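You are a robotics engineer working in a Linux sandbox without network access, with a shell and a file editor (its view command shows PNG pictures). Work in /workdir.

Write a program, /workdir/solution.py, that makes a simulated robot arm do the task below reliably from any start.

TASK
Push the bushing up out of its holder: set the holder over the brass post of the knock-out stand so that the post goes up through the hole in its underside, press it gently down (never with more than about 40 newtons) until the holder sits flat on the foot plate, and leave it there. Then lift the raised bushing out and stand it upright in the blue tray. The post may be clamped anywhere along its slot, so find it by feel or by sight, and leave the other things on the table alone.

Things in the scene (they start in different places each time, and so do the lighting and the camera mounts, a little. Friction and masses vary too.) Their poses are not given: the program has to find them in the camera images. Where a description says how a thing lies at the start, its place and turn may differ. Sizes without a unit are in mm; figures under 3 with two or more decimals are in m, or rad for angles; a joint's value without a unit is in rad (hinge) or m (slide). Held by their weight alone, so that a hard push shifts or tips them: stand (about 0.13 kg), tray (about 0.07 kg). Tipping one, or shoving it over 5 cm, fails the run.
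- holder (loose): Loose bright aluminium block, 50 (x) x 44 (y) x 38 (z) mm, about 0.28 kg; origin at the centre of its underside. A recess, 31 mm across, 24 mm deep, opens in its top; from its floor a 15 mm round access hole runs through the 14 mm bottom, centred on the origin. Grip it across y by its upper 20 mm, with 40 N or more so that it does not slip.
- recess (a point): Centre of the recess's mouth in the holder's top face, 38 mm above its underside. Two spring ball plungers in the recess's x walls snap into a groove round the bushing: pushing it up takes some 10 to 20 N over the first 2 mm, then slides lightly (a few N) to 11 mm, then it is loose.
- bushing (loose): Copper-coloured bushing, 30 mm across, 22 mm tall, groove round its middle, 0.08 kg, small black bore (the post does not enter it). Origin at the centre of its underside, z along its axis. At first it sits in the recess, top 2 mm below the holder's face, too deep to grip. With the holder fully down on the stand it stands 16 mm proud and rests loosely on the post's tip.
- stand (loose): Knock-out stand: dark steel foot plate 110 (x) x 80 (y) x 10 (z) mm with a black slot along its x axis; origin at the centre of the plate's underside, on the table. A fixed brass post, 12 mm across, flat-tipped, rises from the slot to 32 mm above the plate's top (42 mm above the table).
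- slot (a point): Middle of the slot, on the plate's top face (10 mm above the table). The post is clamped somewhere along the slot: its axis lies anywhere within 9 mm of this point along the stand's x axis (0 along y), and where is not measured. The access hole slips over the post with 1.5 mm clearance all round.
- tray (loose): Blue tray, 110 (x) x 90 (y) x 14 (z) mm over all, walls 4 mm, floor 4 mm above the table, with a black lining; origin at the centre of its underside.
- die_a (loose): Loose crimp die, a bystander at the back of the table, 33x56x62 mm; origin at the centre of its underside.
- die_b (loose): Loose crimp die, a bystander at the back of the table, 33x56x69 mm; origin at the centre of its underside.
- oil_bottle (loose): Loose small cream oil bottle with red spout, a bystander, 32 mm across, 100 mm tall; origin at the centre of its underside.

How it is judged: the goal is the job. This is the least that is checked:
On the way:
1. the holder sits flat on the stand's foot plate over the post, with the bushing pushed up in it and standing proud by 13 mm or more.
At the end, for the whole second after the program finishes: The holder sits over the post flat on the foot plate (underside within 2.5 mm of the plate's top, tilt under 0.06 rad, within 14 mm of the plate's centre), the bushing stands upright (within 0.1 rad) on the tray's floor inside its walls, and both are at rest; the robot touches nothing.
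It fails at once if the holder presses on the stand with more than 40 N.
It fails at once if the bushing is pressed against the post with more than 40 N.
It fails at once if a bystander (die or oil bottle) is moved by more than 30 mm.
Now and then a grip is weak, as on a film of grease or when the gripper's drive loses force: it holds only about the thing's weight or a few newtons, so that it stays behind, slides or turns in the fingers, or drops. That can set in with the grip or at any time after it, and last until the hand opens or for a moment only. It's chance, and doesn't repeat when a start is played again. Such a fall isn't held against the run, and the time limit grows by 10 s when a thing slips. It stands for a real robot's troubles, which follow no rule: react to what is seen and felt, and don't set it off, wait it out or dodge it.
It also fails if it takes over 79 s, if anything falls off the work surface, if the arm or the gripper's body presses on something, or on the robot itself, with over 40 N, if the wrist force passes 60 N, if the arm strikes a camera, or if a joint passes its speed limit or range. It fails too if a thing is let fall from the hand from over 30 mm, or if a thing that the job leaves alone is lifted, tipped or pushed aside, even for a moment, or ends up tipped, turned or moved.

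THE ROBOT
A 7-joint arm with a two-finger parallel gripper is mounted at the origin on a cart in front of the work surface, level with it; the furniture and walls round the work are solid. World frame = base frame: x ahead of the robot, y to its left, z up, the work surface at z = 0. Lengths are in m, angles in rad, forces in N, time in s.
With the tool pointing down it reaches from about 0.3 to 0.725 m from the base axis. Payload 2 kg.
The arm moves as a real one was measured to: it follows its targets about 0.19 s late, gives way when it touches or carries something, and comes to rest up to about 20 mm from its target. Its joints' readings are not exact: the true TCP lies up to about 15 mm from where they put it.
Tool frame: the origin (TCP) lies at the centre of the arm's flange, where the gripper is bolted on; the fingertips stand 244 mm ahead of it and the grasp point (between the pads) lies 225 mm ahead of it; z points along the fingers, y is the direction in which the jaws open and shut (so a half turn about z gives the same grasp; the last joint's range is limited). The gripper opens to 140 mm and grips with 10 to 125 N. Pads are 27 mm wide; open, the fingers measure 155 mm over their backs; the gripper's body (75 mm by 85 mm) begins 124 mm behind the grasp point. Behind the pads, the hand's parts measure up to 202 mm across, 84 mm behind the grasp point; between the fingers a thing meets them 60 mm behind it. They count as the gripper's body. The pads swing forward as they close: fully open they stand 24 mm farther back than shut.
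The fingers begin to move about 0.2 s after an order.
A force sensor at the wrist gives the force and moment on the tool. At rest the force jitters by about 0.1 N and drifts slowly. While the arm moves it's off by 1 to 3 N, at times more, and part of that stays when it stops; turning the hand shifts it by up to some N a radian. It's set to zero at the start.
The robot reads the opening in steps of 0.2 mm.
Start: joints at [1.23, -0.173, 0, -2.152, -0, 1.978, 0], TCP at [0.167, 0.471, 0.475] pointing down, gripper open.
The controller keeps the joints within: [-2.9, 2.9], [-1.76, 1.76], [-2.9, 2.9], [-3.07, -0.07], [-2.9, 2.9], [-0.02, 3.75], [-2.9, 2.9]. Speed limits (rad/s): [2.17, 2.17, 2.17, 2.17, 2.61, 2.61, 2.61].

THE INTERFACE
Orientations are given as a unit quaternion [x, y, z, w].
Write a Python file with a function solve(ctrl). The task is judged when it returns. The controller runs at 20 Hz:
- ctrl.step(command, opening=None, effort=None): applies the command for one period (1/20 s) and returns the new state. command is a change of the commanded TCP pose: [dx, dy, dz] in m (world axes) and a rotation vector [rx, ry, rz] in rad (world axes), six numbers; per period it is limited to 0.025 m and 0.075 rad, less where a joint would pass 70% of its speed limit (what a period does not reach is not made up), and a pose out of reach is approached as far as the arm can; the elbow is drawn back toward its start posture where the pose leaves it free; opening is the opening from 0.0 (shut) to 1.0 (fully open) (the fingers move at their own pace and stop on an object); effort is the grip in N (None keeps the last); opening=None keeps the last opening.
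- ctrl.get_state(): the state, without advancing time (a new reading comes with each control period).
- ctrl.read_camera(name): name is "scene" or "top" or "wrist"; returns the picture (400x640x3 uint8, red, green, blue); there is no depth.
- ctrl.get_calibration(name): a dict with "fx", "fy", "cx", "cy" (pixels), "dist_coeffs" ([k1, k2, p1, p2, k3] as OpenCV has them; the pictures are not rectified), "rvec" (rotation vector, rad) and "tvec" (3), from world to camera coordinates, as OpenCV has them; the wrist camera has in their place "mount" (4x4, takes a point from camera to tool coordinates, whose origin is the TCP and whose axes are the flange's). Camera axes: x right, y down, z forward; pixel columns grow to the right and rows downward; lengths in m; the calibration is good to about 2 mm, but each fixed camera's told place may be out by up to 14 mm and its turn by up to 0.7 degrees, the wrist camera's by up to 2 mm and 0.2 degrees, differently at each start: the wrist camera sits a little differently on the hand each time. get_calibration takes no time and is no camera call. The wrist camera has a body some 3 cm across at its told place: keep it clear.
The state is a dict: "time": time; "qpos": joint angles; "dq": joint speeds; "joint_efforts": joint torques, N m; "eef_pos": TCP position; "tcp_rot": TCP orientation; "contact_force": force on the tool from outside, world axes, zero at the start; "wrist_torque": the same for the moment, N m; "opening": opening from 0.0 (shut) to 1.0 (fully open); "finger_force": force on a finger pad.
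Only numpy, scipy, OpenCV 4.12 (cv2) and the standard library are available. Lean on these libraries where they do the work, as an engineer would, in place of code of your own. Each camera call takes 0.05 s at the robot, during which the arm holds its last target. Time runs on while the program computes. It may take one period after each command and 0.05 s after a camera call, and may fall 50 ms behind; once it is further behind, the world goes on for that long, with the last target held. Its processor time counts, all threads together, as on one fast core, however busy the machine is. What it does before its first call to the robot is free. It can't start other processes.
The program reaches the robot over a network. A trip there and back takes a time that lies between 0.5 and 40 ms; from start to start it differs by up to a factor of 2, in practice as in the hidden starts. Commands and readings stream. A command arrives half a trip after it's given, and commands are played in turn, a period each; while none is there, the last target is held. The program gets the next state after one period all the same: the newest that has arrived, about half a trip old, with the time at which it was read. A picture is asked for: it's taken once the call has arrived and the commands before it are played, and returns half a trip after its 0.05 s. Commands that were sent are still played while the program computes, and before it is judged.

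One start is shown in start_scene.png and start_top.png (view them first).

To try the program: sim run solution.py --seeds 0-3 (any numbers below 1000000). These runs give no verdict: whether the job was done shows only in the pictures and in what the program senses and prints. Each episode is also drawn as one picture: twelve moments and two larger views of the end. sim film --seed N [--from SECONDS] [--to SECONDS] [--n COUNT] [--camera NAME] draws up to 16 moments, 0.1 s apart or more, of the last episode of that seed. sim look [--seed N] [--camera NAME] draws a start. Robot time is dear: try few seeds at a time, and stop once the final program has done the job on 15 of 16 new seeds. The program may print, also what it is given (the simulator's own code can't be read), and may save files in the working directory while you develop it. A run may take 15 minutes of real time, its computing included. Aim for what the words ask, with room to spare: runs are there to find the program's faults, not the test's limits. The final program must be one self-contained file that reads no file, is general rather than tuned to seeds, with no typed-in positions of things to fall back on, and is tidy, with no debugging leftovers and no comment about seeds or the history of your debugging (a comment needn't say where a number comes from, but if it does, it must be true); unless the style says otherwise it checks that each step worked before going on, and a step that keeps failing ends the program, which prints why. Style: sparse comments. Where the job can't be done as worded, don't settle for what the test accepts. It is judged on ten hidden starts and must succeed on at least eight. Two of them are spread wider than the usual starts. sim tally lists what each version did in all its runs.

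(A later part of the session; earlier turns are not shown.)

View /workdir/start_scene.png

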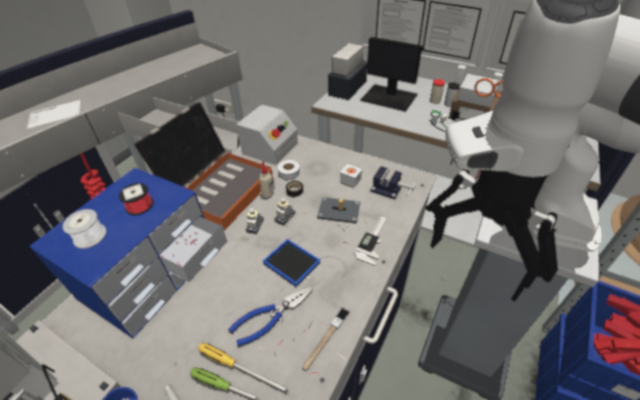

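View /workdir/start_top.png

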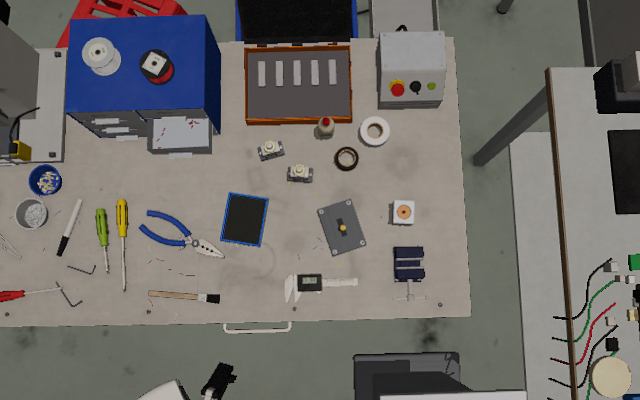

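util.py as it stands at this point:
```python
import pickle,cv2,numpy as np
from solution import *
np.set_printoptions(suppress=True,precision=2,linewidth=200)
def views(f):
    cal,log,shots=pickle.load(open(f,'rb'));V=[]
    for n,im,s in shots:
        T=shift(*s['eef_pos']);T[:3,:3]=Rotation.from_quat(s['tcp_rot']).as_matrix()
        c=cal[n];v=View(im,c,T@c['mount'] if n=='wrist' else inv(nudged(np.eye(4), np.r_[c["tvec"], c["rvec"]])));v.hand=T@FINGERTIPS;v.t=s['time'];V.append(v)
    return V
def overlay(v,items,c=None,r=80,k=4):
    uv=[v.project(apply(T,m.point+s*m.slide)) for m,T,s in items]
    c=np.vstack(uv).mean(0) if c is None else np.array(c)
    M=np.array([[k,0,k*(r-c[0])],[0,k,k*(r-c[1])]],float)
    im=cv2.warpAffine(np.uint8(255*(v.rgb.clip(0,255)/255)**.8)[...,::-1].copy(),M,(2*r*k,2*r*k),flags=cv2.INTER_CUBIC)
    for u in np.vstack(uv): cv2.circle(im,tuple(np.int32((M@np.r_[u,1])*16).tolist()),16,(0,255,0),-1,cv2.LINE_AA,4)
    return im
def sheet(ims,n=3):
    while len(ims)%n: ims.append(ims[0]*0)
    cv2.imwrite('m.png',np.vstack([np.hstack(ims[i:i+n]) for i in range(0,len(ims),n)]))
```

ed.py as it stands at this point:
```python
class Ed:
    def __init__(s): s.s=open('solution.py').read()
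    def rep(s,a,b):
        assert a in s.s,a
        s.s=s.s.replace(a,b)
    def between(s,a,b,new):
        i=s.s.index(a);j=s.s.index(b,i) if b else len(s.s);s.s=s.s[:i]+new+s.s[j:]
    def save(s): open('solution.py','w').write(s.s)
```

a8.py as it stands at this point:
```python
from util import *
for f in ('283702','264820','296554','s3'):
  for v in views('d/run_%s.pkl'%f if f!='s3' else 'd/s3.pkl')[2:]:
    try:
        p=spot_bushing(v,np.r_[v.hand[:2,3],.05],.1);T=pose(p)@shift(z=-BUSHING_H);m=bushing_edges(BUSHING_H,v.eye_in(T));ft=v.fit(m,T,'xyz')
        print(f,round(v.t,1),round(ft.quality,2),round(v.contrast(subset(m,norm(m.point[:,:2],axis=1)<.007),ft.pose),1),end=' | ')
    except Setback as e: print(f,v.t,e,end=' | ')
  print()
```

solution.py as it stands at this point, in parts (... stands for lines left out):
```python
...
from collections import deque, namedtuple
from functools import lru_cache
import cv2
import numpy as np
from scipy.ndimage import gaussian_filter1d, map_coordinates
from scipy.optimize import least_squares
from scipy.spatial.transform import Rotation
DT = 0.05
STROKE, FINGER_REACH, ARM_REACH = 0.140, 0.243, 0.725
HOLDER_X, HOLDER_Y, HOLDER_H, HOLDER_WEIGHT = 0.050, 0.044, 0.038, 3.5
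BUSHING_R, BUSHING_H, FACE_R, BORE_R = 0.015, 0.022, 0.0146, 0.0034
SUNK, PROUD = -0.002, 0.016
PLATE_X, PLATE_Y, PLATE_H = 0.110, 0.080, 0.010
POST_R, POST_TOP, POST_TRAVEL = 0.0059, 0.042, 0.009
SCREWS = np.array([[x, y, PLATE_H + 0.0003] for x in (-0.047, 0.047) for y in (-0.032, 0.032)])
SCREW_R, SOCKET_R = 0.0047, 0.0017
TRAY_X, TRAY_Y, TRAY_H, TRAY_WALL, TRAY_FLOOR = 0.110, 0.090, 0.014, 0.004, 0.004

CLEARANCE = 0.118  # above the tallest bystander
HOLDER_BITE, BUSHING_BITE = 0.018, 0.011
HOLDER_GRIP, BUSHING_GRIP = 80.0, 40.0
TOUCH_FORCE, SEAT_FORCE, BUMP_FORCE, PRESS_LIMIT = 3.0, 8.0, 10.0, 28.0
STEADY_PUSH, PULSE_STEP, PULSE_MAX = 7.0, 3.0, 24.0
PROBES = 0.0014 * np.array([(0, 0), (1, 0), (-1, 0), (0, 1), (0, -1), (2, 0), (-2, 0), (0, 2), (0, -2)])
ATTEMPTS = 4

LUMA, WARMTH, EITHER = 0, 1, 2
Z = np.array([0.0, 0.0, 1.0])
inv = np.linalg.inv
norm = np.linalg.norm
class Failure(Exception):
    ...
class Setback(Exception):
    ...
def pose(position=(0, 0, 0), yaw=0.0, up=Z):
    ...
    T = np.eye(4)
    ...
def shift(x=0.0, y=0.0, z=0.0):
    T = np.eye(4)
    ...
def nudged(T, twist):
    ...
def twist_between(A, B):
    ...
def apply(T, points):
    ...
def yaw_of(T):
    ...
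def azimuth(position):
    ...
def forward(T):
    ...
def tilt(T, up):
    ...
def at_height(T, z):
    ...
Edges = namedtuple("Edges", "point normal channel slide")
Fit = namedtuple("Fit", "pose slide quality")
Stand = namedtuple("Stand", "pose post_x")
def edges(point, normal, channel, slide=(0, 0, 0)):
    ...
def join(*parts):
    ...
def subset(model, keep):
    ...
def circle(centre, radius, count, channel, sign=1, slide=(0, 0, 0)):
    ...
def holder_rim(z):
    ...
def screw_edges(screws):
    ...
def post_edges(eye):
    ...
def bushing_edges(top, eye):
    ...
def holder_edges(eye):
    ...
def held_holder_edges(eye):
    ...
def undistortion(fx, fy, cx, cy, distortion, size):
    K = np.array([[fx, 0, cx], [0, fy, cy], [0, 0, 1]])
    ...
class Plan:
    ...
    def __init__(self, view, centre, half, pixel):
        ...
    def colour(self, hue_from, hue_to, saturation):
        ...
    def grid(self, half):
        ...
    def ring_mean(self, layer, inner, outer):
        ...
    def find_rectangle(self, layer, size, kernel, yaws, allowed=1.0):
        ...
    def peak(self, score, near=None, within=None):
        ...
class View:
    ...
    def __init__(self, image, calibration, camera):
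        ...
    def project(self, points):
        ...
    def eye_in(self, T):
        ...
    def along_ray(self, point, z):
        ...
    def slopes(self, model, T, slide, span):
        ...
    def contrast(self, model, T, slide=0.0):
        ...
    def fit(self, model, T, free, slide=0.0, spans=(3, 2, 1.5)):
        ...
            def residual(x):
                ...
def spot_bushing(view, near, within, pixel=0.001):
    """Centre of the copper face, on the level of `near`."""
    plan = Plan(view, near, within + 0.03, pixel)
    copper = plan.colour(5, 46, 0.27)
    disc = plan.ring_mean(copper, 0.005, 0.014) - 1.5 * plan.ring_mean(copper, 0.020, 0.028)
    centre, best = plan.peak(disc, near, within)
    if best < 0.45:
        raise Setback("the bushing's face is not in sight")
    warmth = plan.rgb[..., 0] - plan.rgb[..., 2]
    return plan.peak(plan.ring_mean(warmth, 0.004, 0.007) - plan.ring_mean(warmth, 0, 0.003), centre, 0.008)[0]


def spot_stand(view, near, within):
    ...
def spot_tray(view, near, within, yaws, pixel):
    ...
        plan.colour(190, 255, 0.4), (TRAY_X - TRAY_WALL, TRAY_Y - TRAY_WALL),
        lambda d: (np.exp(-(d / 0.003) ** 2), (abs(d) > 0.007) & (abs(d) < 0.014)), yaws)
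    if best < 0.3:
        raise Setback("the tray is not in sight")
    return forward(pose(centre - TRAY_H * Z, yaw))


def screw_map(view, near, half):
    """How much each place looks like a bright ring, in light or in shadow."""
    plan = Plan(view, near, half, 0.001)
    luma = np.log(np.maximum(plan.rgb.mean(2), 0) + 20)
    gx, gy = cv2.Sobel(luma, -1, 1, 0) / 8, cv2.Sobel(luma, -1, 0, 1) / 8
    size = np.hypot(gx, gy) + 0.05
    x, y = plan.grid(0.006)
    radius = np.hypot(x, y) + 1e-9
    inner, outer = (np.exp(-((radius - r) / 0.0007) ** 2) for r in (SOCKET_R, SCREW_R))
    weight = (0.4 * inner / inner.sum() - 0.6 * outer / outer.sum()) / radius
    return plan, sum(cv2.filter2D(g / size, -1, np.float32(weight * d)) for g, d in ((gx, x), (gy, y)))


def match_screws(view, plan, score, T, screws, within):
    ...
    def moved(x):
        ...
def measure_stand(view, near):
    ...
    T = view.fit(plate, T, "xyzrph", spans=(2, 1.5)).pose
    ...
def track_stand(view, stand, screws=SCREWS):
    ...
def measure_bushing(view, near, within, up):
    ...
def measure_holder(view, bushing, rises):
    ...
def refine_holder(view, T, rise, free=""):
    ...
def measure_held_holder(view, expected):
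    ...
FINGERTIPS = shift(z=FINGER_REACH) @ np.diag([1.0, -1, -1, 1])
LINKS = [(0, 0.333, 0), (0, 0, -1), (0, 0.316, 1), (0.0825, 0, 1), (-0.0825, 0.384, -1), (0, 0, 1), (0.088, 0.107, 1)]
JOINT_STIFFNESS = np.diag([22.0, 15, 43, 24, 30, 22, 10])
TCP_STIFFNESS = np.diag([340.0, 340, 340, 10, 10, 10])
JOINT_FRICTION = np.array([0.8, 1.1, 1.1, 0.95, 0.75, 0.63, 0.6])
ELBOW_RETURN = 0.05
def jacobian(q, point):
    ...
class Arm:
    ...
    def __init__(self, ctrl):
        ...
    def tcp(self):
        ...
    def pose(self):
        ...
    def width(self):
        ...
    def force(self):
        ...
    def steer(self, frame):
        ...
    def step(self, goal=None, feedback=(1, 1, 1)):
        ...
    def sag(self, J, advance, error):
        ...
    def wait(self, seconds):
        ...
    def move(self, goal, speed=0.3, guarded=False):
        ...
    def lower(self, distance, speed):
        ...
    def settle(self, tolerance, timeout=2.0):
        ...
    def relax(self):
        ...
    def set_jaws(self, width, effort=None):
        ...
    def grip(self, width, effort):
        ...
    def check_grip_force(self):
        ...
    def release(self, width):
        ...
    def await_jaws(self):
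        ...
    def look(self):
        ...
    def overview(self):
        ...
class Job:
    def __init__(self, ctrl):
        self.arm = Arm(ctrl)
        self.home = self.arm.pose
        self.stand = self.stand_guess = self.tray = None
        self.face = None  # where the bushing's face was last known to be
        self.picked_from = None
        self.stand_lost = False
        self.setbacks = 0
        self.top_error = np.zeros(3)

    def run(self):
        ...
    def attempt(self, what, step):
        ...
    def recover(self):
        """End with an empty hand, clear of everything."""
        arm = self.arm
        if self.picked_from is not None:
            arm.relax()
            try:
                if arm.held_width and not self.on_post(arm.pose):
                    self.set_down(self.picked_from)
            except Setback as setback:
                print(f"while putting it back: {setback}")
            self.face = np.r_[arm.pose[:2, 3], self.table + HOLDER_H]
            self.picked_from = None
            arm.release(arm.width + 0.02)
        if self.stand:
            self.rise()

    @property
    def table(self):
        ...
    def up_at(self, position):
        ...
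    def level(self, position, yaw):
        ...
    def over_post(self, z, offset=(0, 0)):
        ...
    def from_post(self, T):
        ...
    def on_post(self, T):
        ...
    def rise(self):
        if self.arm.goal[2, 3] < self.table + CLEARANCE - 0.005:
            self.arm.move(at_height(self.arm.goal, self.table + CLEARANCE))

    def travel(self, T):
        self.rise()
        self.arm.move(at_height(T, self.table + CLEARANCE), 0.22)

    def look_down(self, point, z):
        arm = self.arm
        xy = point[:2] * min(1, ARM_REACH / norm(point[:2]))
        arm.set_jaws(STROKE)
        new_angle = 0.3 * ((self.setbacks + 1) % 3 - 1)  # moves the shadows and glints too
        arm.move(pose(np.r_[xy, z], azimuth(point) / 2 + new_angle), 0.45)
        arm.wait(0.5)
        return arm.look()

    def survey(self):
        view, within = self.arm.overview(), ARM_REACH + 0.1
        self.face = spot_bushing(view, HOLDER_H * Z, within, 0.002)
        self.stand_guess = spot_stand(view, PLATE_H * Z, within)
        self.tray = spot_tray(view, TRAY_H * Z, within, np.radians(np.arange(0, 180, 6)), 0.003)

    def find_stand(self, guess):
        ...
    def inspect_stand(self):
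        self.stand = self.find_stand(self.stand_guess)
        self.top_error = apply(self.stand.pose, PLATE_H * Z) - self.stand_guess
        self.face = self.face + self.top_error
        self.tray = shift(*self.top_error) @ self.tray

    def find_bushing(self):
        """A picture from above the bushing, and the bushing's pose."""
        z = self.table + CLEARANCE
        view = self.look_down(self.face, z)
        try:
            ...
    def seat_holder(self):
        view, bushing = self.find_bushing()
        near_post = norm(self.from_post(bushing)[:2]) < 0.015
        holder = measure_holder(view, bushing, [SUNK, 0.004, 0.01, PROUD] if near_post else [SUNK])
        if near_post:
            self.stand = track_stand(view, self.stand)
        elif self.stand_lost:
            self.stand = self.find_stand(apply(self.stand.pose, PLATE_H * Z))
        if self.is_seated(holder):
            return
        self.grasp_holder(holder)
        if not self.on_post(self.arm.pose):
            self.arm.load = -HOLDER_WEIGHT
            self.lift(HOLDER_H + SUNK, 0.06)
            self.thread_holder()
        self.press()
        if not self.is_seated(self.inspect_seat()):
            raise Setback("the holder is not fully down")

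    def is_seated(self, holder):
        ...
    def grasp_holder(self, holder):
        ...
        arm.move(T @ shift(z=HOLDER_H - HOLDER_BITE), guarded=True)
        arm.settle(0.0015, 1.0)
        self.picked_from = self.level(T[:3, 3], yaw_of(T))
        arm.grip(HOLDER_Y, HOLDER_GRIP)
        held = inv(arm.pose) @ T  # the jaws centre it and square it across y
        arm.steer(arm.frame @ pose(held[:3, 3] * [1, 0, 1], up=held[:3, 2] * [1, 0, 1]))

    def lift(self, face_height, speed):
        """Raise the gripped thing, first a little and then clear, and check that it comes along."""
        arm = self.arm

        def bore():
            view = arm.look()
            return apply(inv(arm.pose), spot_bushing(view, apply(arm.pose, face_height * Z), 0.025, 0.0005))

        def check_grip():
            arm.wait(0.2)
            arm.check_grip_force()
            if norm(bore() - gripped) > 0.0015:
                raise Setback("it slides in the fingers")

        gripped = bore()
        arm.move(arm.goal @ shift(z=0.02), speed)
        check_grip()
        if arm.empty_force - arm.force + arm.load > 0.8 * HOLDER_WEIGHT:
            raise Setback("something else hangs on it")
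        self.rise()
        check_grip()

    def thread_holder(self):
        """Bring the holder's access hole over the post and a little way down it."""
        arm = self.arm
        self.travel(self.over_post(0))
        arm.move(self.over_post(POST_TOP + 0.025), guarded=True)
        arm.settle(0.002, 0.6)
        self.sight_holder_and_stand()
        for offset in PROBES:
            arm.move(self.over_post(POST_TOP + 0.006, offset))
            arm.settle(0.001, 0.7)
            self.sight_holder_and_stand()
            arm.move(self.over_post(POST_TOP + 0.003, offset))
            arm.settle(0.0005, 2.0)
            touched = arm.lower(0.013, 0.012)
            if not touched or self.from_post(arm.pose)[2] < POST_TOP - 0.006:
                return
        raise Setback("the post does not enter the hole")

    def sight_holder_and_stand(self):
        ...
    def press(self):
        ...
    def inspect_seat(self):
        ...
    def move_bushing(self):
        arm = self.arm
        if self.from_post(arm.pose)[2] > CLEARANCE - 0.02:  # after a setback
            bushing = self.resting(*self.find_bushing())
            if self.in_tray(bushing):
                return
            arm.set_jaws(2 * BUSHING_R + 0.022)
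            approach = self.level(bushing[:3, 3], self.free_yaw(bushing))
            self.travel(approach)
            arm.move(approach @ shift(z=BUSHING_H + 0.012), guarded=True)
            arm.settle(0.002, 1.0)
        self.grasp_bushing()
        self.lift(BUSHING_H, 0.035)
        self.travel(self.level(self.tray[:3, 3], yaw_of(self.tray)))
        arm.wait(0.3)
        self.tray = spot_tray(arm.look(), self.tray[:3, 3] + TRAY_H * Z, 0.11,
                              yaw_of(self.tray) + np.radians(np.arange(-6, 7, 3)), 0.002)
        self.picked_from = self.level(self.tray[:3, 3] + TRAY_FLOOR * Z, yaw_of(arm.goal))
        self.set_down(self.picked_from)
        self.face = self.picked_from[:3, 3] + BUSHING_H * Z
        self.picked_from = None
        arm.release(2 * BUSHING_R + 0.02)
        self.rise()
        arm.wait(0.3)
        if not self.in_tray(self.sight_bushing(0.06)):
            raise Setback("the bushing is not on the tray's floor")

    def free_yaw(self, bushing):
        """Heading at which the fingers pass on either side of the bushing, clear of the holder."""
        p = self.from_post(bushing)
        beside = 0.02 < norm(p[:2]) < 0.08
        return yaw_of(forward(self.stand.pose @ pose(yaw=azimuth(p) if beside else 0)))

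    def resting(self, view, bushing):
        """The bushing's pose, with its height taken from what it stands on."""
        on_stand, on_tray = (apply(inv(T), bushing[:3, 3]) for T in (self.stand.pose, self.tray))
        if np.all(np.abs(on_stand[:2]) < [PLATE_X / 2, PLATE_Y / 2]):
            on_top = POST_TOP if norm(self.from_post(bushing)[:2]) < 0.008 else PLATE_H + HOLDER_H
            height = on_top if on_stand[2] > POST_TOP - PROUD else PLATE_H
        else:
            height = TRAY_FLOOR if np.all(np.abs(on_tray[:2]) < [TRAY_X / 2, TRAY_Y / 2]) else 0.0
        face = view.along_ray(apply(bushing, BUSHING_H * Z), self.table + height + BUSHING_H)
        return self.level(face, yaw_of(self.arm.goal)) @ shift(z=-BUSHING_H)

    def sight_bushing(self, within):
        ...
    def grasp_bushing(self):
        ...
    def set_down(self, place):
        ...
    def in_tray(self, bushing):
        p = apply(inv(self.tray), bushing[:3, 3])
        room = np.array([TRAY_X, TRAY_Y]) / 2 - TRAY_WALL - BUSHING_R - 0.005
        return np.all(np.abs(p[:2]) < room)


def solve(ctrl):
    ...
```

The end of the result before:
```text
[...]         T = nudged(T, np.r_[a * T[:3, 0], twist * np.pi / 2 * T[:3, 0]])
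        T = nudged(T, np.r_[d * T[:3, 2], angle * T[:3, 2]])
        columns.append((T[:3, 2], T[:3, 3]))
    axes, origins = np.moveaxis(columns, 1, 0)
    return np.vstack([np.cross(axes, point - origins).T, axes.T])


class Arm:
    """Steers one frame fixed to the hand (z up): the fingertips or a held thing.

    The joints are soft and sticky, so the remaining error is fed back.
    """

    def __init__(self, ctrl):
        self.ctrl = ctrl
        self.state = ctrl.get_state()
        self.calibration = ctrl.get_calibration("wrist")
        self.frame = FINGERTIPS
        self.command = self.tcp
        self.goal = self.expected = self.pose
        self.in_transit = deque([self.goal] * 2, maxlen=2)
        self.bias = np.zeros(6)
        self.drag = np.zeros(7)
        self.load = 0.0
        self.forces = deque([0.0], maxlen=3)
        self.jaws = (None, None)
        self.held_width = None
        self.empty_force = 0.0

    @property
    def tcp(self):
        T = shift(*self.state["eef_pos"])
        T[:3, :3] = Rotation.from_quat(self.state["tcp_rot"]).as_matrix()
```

```bash
cd /workdir; cat > a11.py <<'E'
from util import *
ims=[]
for f,t in (('305600',31.5),('296698',29),('279266',14.5)):
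    for v in [v for v in views('d/run_%s.pkl'%f) if v.t>t][:4]:
        ims.append(cv2.putText(np.uint8(v.rgb.clip(0,255))[...,::-1].copy(),'%s %.1f'%(f,v.t),(5,20),0,.7,(0,255,0),2))
sheet(ims)
E
python3 a11.py
```

View /workdir/m.png

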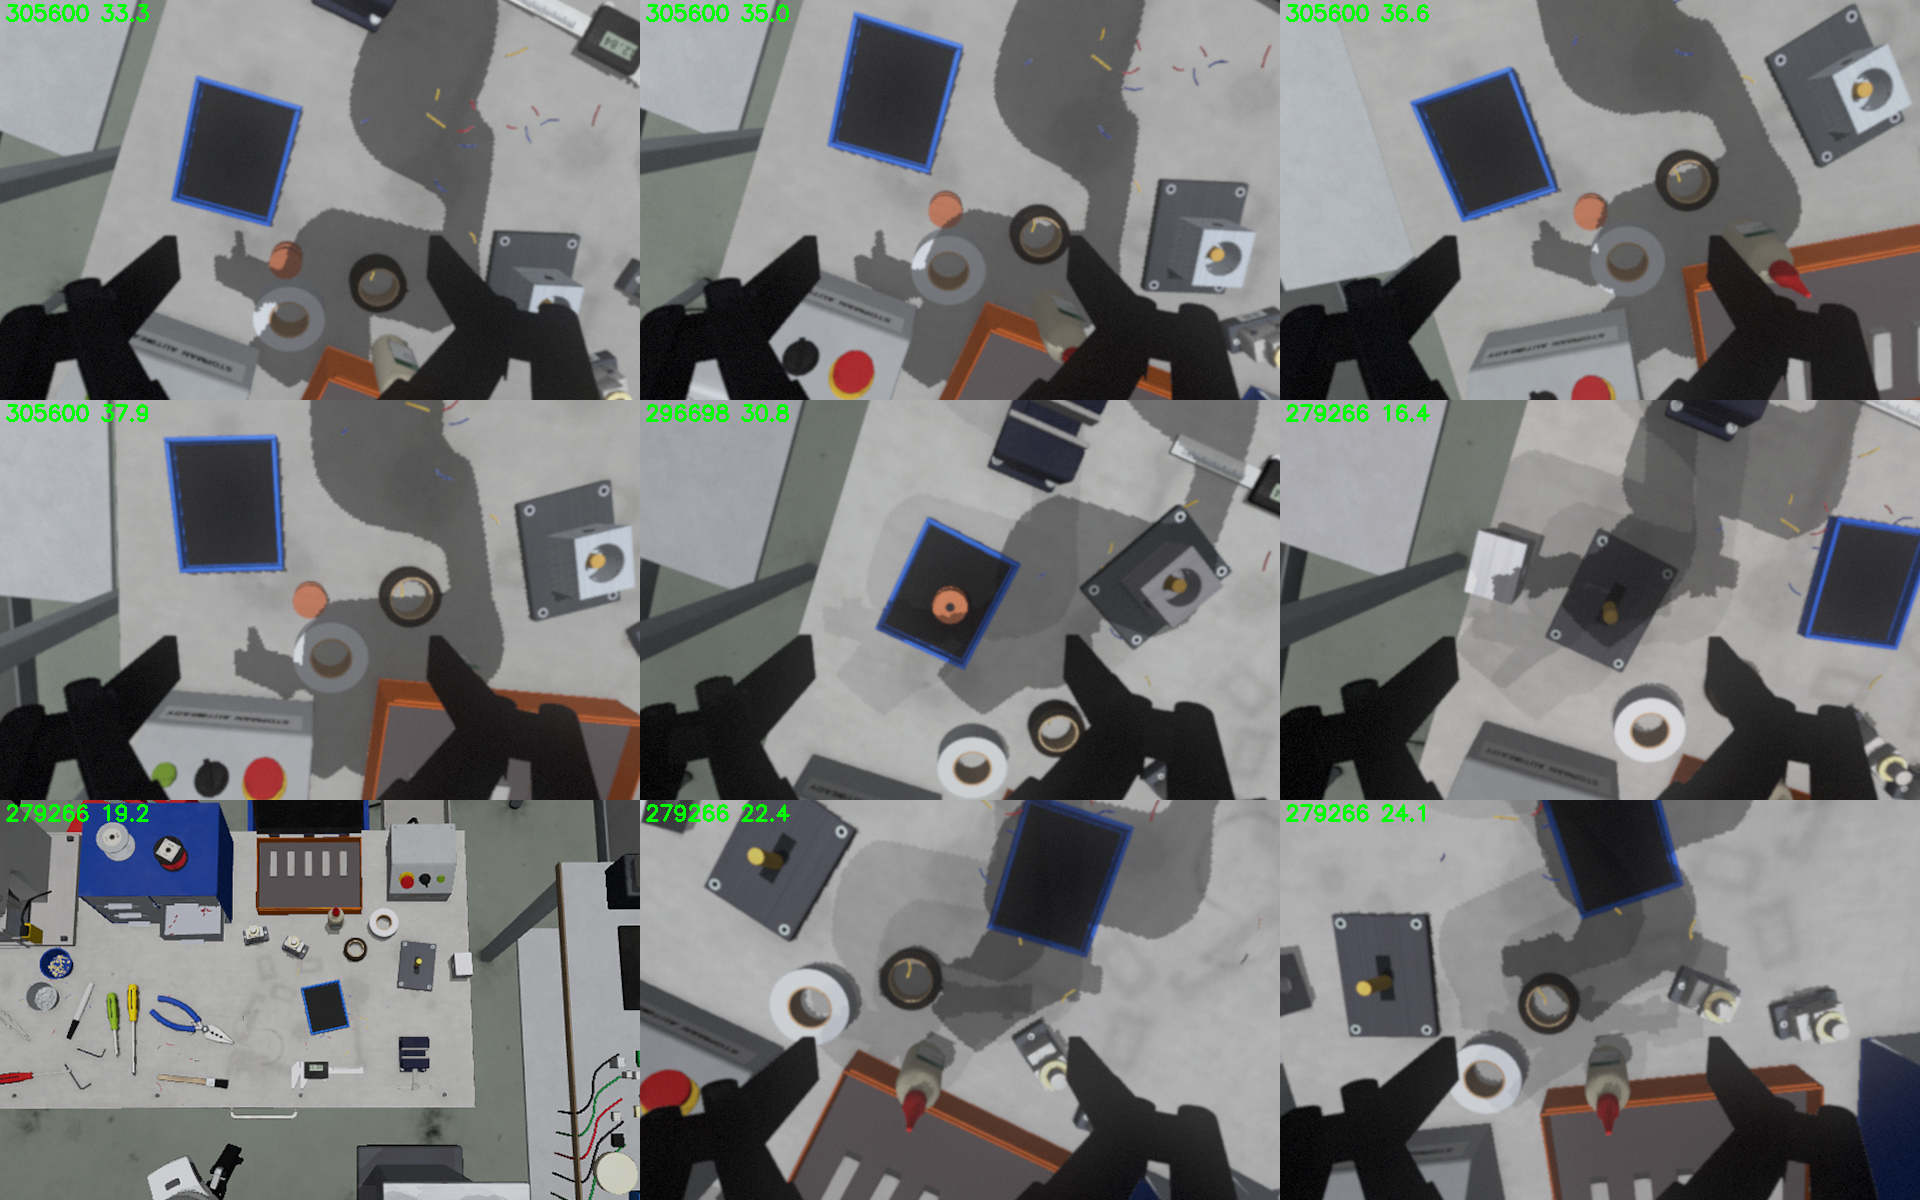

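```bash
cd /workdir; cat > a12.py <<'E'
from util import *
import glob
for f in glob.glob('d/run_*.pkl')+['d/s3.pkl']:
    cal,log,sh=pickle.load(open(f,'rb'));t0=None;o=[]
    for s,d,op in log:
        if op==0 and .15<s['opening']<.32:
            if t0 is None and s['finger_force']>30: t0=s['time'];F=s['finger_force']
            if t0 and s['finger_force']<.6*F: o.append((round(s['time']-t0,2),round(s['finger_force']),round(F)))
        elif op: t0=None
    print(f[6:12],o[:8],len(o))
t=[]
for f in sorted(glob.glob('d/top_*'),key=lambda f:int(f.split('_')[1].split('.')[0])):
    c,im=pickle.load(open(f,'rb'));v=View(im,c,inv(nudged(np.eye(4), np.r_[c["tvec"], c["rvec"]])))
    p=Plan(v,np.array([.56,.24,.03]),.3,.002)
    l=np.log(p.rgb.clip(0)+20);bg=np.log(cv2.medianBlur(np.uint8(p.rgb.clip(0,255)),101)+20.)
    m=np.uint8(abs(l-bg).max(2)>.13);m=cv2.morphologyEx(m,cv2.MORPH_OPEN,np.ones((2,2)));d=p.ring_mean(np.float32(m),0,.016)
    o=np.uint8(p.rgb.clip(0,255))[...,::-1].copy();o[...,2][d>.3]=255;o[...,0][d>.3]//=2
    t.append(o.transpose(1,0,2)[::-1,::-1][30:250])
sheet(t,6)
E
python3 a12.py
```

View /workdir/m.png

```text
308441 [] 0
271511 [] 0
296554 [(0.88, 19, 41), (0.93, 9, 41), (0.98, 7, 41)] 3
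292637 [] 0
305600 [] 0
278899 [] 0
283702 [(1.07, 16, 41), (1.12, 8, 41), (1.18, 7, 41)] 3
279266 [] 0
298282 [(1.61, 21, 40), (1.66, 20, 40), (1.71, 20, 40), (1.76, 20, 40), (1.81, 20, 40), (1.86, 20, 40), (1.91, 20, 40), (1.96, 20, 40)] 123
281627 [] 0
296698 [] 0
264820 [] 0
304331 [(0.22, 39, 82), (0.27, 27, 82), (0.32, 25, 82), (0.37, 25, 82), (0.42, 24, 82)] 5
612007 [(3.83, 9, 40), (3.88, 6, 40)] 2
256061 [] 0
kl [(3.83, 9, 40), (3.88, 6, 40)] 2
```

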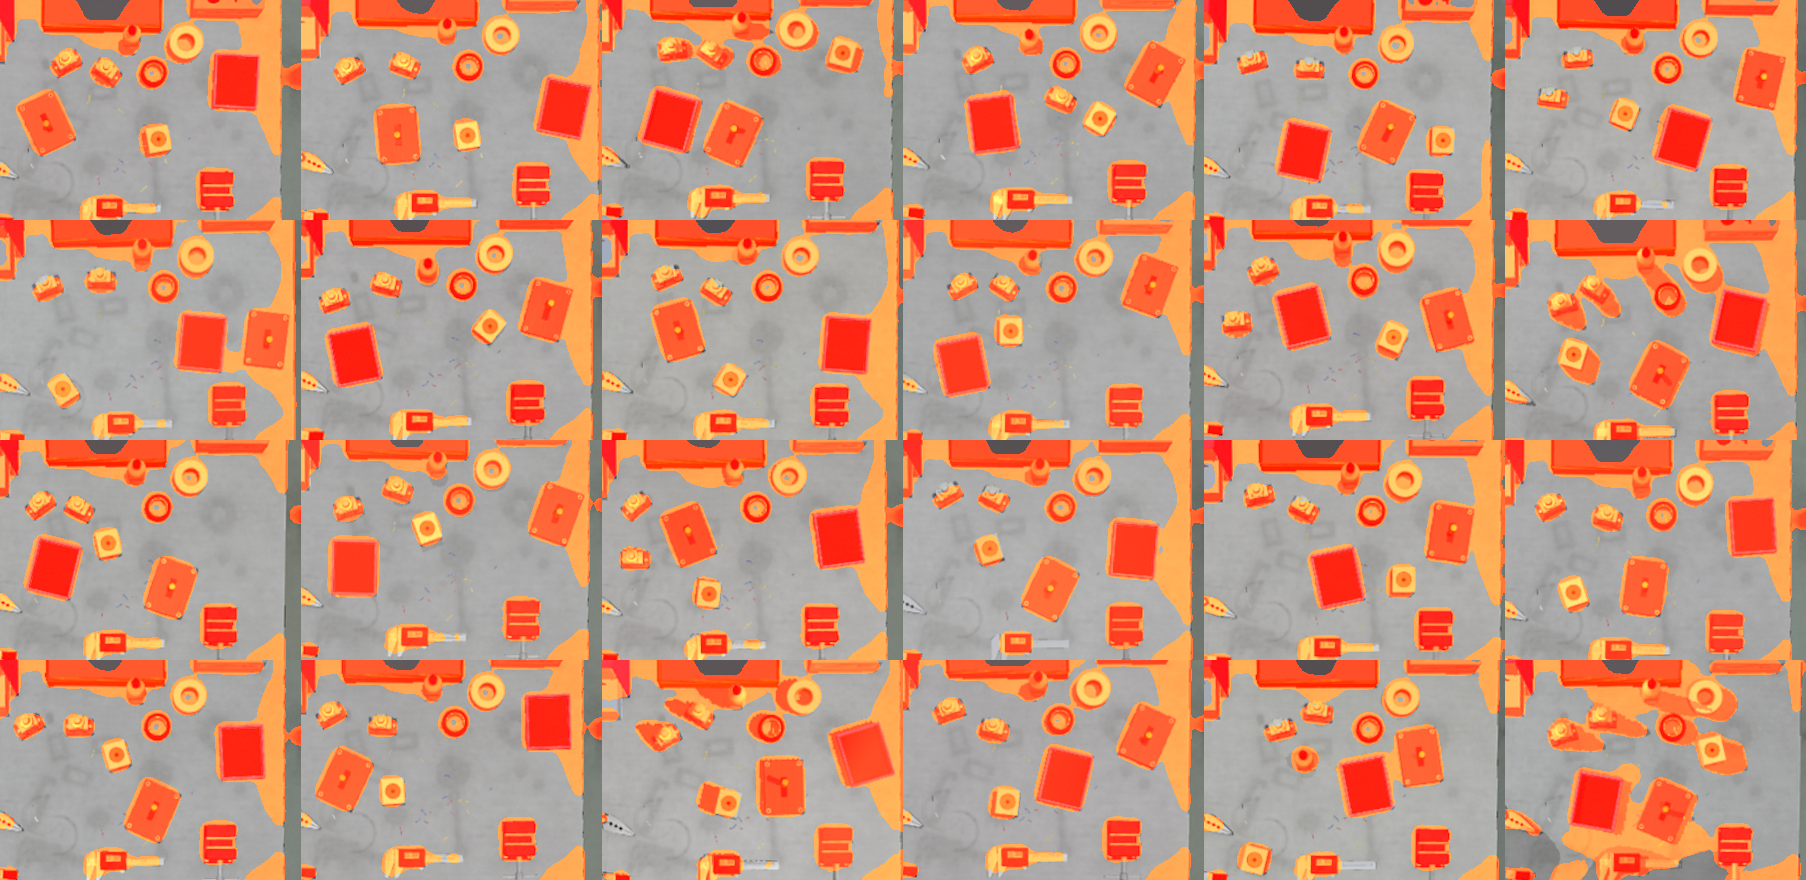

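```bash
cd /workdir; python3 - <<'E'
from ed import Ed
e=Ed()
e.rep("CLEARANCE = 0.118  # above the tallest bystander\n","CLEARANCE = 0.118  # above the tallest bystander\nLOW_CARRY, LANE = 0.067, 0.055  # height and half width of a route that is free of them\n")
e.rep("def screw_map(",'''def spot_clutter(view, things):
    """Points that do not look like bare table, in the region round the given things."""
    centre = np.r_[np.mean(things, axis=0)[:2], HOLDER_H]
    plan = Plan(view, centre, 0.4, 0.002)
    near = plan.rgb[125:-125, 125:-125].reshape(-1, 3)
    odd = np.abs(np.log((np.maximum(plan.rgb, 0) + 20) / (np.median(near, axis=0) + 20))).max(2) > 0.15
    odd = cv2.morphologyEx(np.float32(odd), cv2.MORPH_OPEN, np.ones((2, 2)))
    rows, cols = np.nonzero(odd * (plan.ring_mean(odd, 0, 0.016) > 0.25))
    return plan.origin + np.c_[cols, rows, 0 * rows] * plan.pixel


def screw_map(''')
e.rep("def tilt(",'''def within_outline(T, points, size_x, size_y, margin=0.0):
    return np.all(np.abs(apply(inv(T), points)[..., :2]) < [size_x / 2 + margin, size_y / 2 + margin], axis=-1)


def tilt(''')
e.rep("self.stand = self.stand_guess = self.tray = None","self.stand = self.stand_guess = self.tray = self.clutter = None")
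e.rep("np.radians(np.arange(0, 180, 6)), 0.003)\n","np.radians(np.arange(0, 180, 6)), 0.003)\n        self.clutter = spot_clutter(view, [self.face, self.stand_guess, self.tray[:3, 3]])\n")
e.rep("        self.tray = shift(*self.top_error) @ self.tray\n",'''        self.tray = shift(*self.top_error) @ self.tray
        points = self.clutter + self.top_error
        own = (within_outline(self.stand.pose, points, PLATE_X, PLATE_Y, 0.015)
               | within_outline(self.tray, points, TRAY_X, TRAY_Y, 0.015)
               | (norm((points - self.face)[:, :2], axis=1) < HOLDER_X))
        self.clutter = points[~own]
''')
e.rep("    def look_down(",'''    def lane_is_free(self, destination):
        start = self.arm.goal[:2, 3]
        way, points = destination[:2, 3] - start, self.clutter[:, :2] - start
        along = np.clip(points @ way / (way @ way + 1e-9), 0, 1)
        return not np.any(norm(points - along[:, None] * way, axis=1) < LANE)

    def look_down(''')
e.rep('''    def lift(self, face_height, speed):
        """Raise the gripped thing, first a little and then clear, and check that it comes along."""''','''    def carry(self, destination, face_height, lift_speed):
        """Lift the gripped thing, check that it comes along, and take it to above `destination`."""''')
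e.rep("shift(z=0.02), speed)","shift(z=0.02), lift_speed)")
e.rep('''        self.rise()
        check_grip()
''','''        z = self.table + (LOW_CARRY if self.lane_is_free(destination) else CLEARANCE)
        if z > arm.goal[2, 3] + 0.008:
            arm.move(at_height(arm.goal, z))
            check_grip()
        arm.move(at_height(destination, z), 0.2)
''')
e.rep("self.lift(HOLDER_H + SUNK, 0.06)","self.carry(self.over_post(0), HOLDER_H + SUNK, 0.06)")
e.rep("        self.travel(self.over_post(0))\n","")
e.rep('''        self.lift(BUSHING_H, 0.035)
        self.travel(self.level(self.tray[:3, 3], yaw_of(self.tray)))
''','''        self.carry(self.level(self.tray[:3, 3], yaw_of(self.tray)), BUSHING_H, 0.035)
''')
e.between("        on_stand, on_tray =","        face = view.along_ray(apply(bushing",'''        p = self.from_post(bushing)
        if not within_outline(self.stand.pose, bushing[:3, 3], PLATE_X, PLATE_Y):
            height = TRAY_FLOOR if within_outline(self.tray, bushing[:3, 3], TRAY_X, TRAY_Y) else 0.0
        elif p[2] < POST_TOP - PROUD:
            height = PLATE_H
        else:
            height = POST_TOP if norm(p[:2]) < 0.008 else PLATE_H + HOLDER_H
''')
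e.between("        p = apply(inv(self.tray), bushing","\n\ndef solve",'''        return within_outline(self.tray, bushing[:3, 3], TRAY_X, TRAY_Y, -(TRAY_WALL + BUSHING_R + 0.005))
''')
e.rep("    if best < 0.45:\n        raise Setback(\"the bushing's face","    if best < 0.5:\n        raise Setback(\"the bushing's face")
e.save()
E
cat > a13.py <<'E'
from util import *
import glob,types
t=[];n=0
for f in sorted(glob.glob('d/top_*'),key=lambda f:int(f.split('_')[1].split('.')[0])):
    c,im=pickle.load(open(f,'rb'));v=View(im,c,inv(nudged(np.eye(4), np.r_[c["tvec"], c["rvec"]])))
    j=Job.__new__(Job);j.arm=types.SimpleNamespace(overview=lambda:v)
    of=Plan.find_rectangle;R=[]
    Plan.find_rectangle=lambda *a:(R.append(of(*a)),R[-1])[1]
    j.survey();Plan.find_rectangle=of
    j.find_stand=lambda g:Stand(pose(g-PLATE_H*Z,R[0][2]),0);j.inspect_stand()
    p=Plan(v,np.array([.56,.24,HOLDER_H]),.3,.002);o=np.uint8(p.rgb.clip(0,255))[...,::-1].copy()
    px=lambda q:np.int32((q[...,:2]-p.origin[:2])/.002)
    k=px(j.clutter);k=k[((k>=0)&(k<300)).all(1)];o[k[:,1],k[:,0]]=(0,0,255)
    for a,b in ((pose(j.face),j.stand.pose),(j.stand.pose,j.tray)):
        j.arm.goal=a;fr=j.lane_is_free(b);n+=fr;cv2.line(o,px(a[:3,3]).tolist(),px(b[:3,3]).tolist(),(0,255,0) if fr else (255,0,255),2)
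    t.append(o.transpose(1,0,2)[::-1,::-1][30:250])
print(n);sheet(t,6)
E
python3 a13.py
```

View /workdir/m.png

```text
30
```

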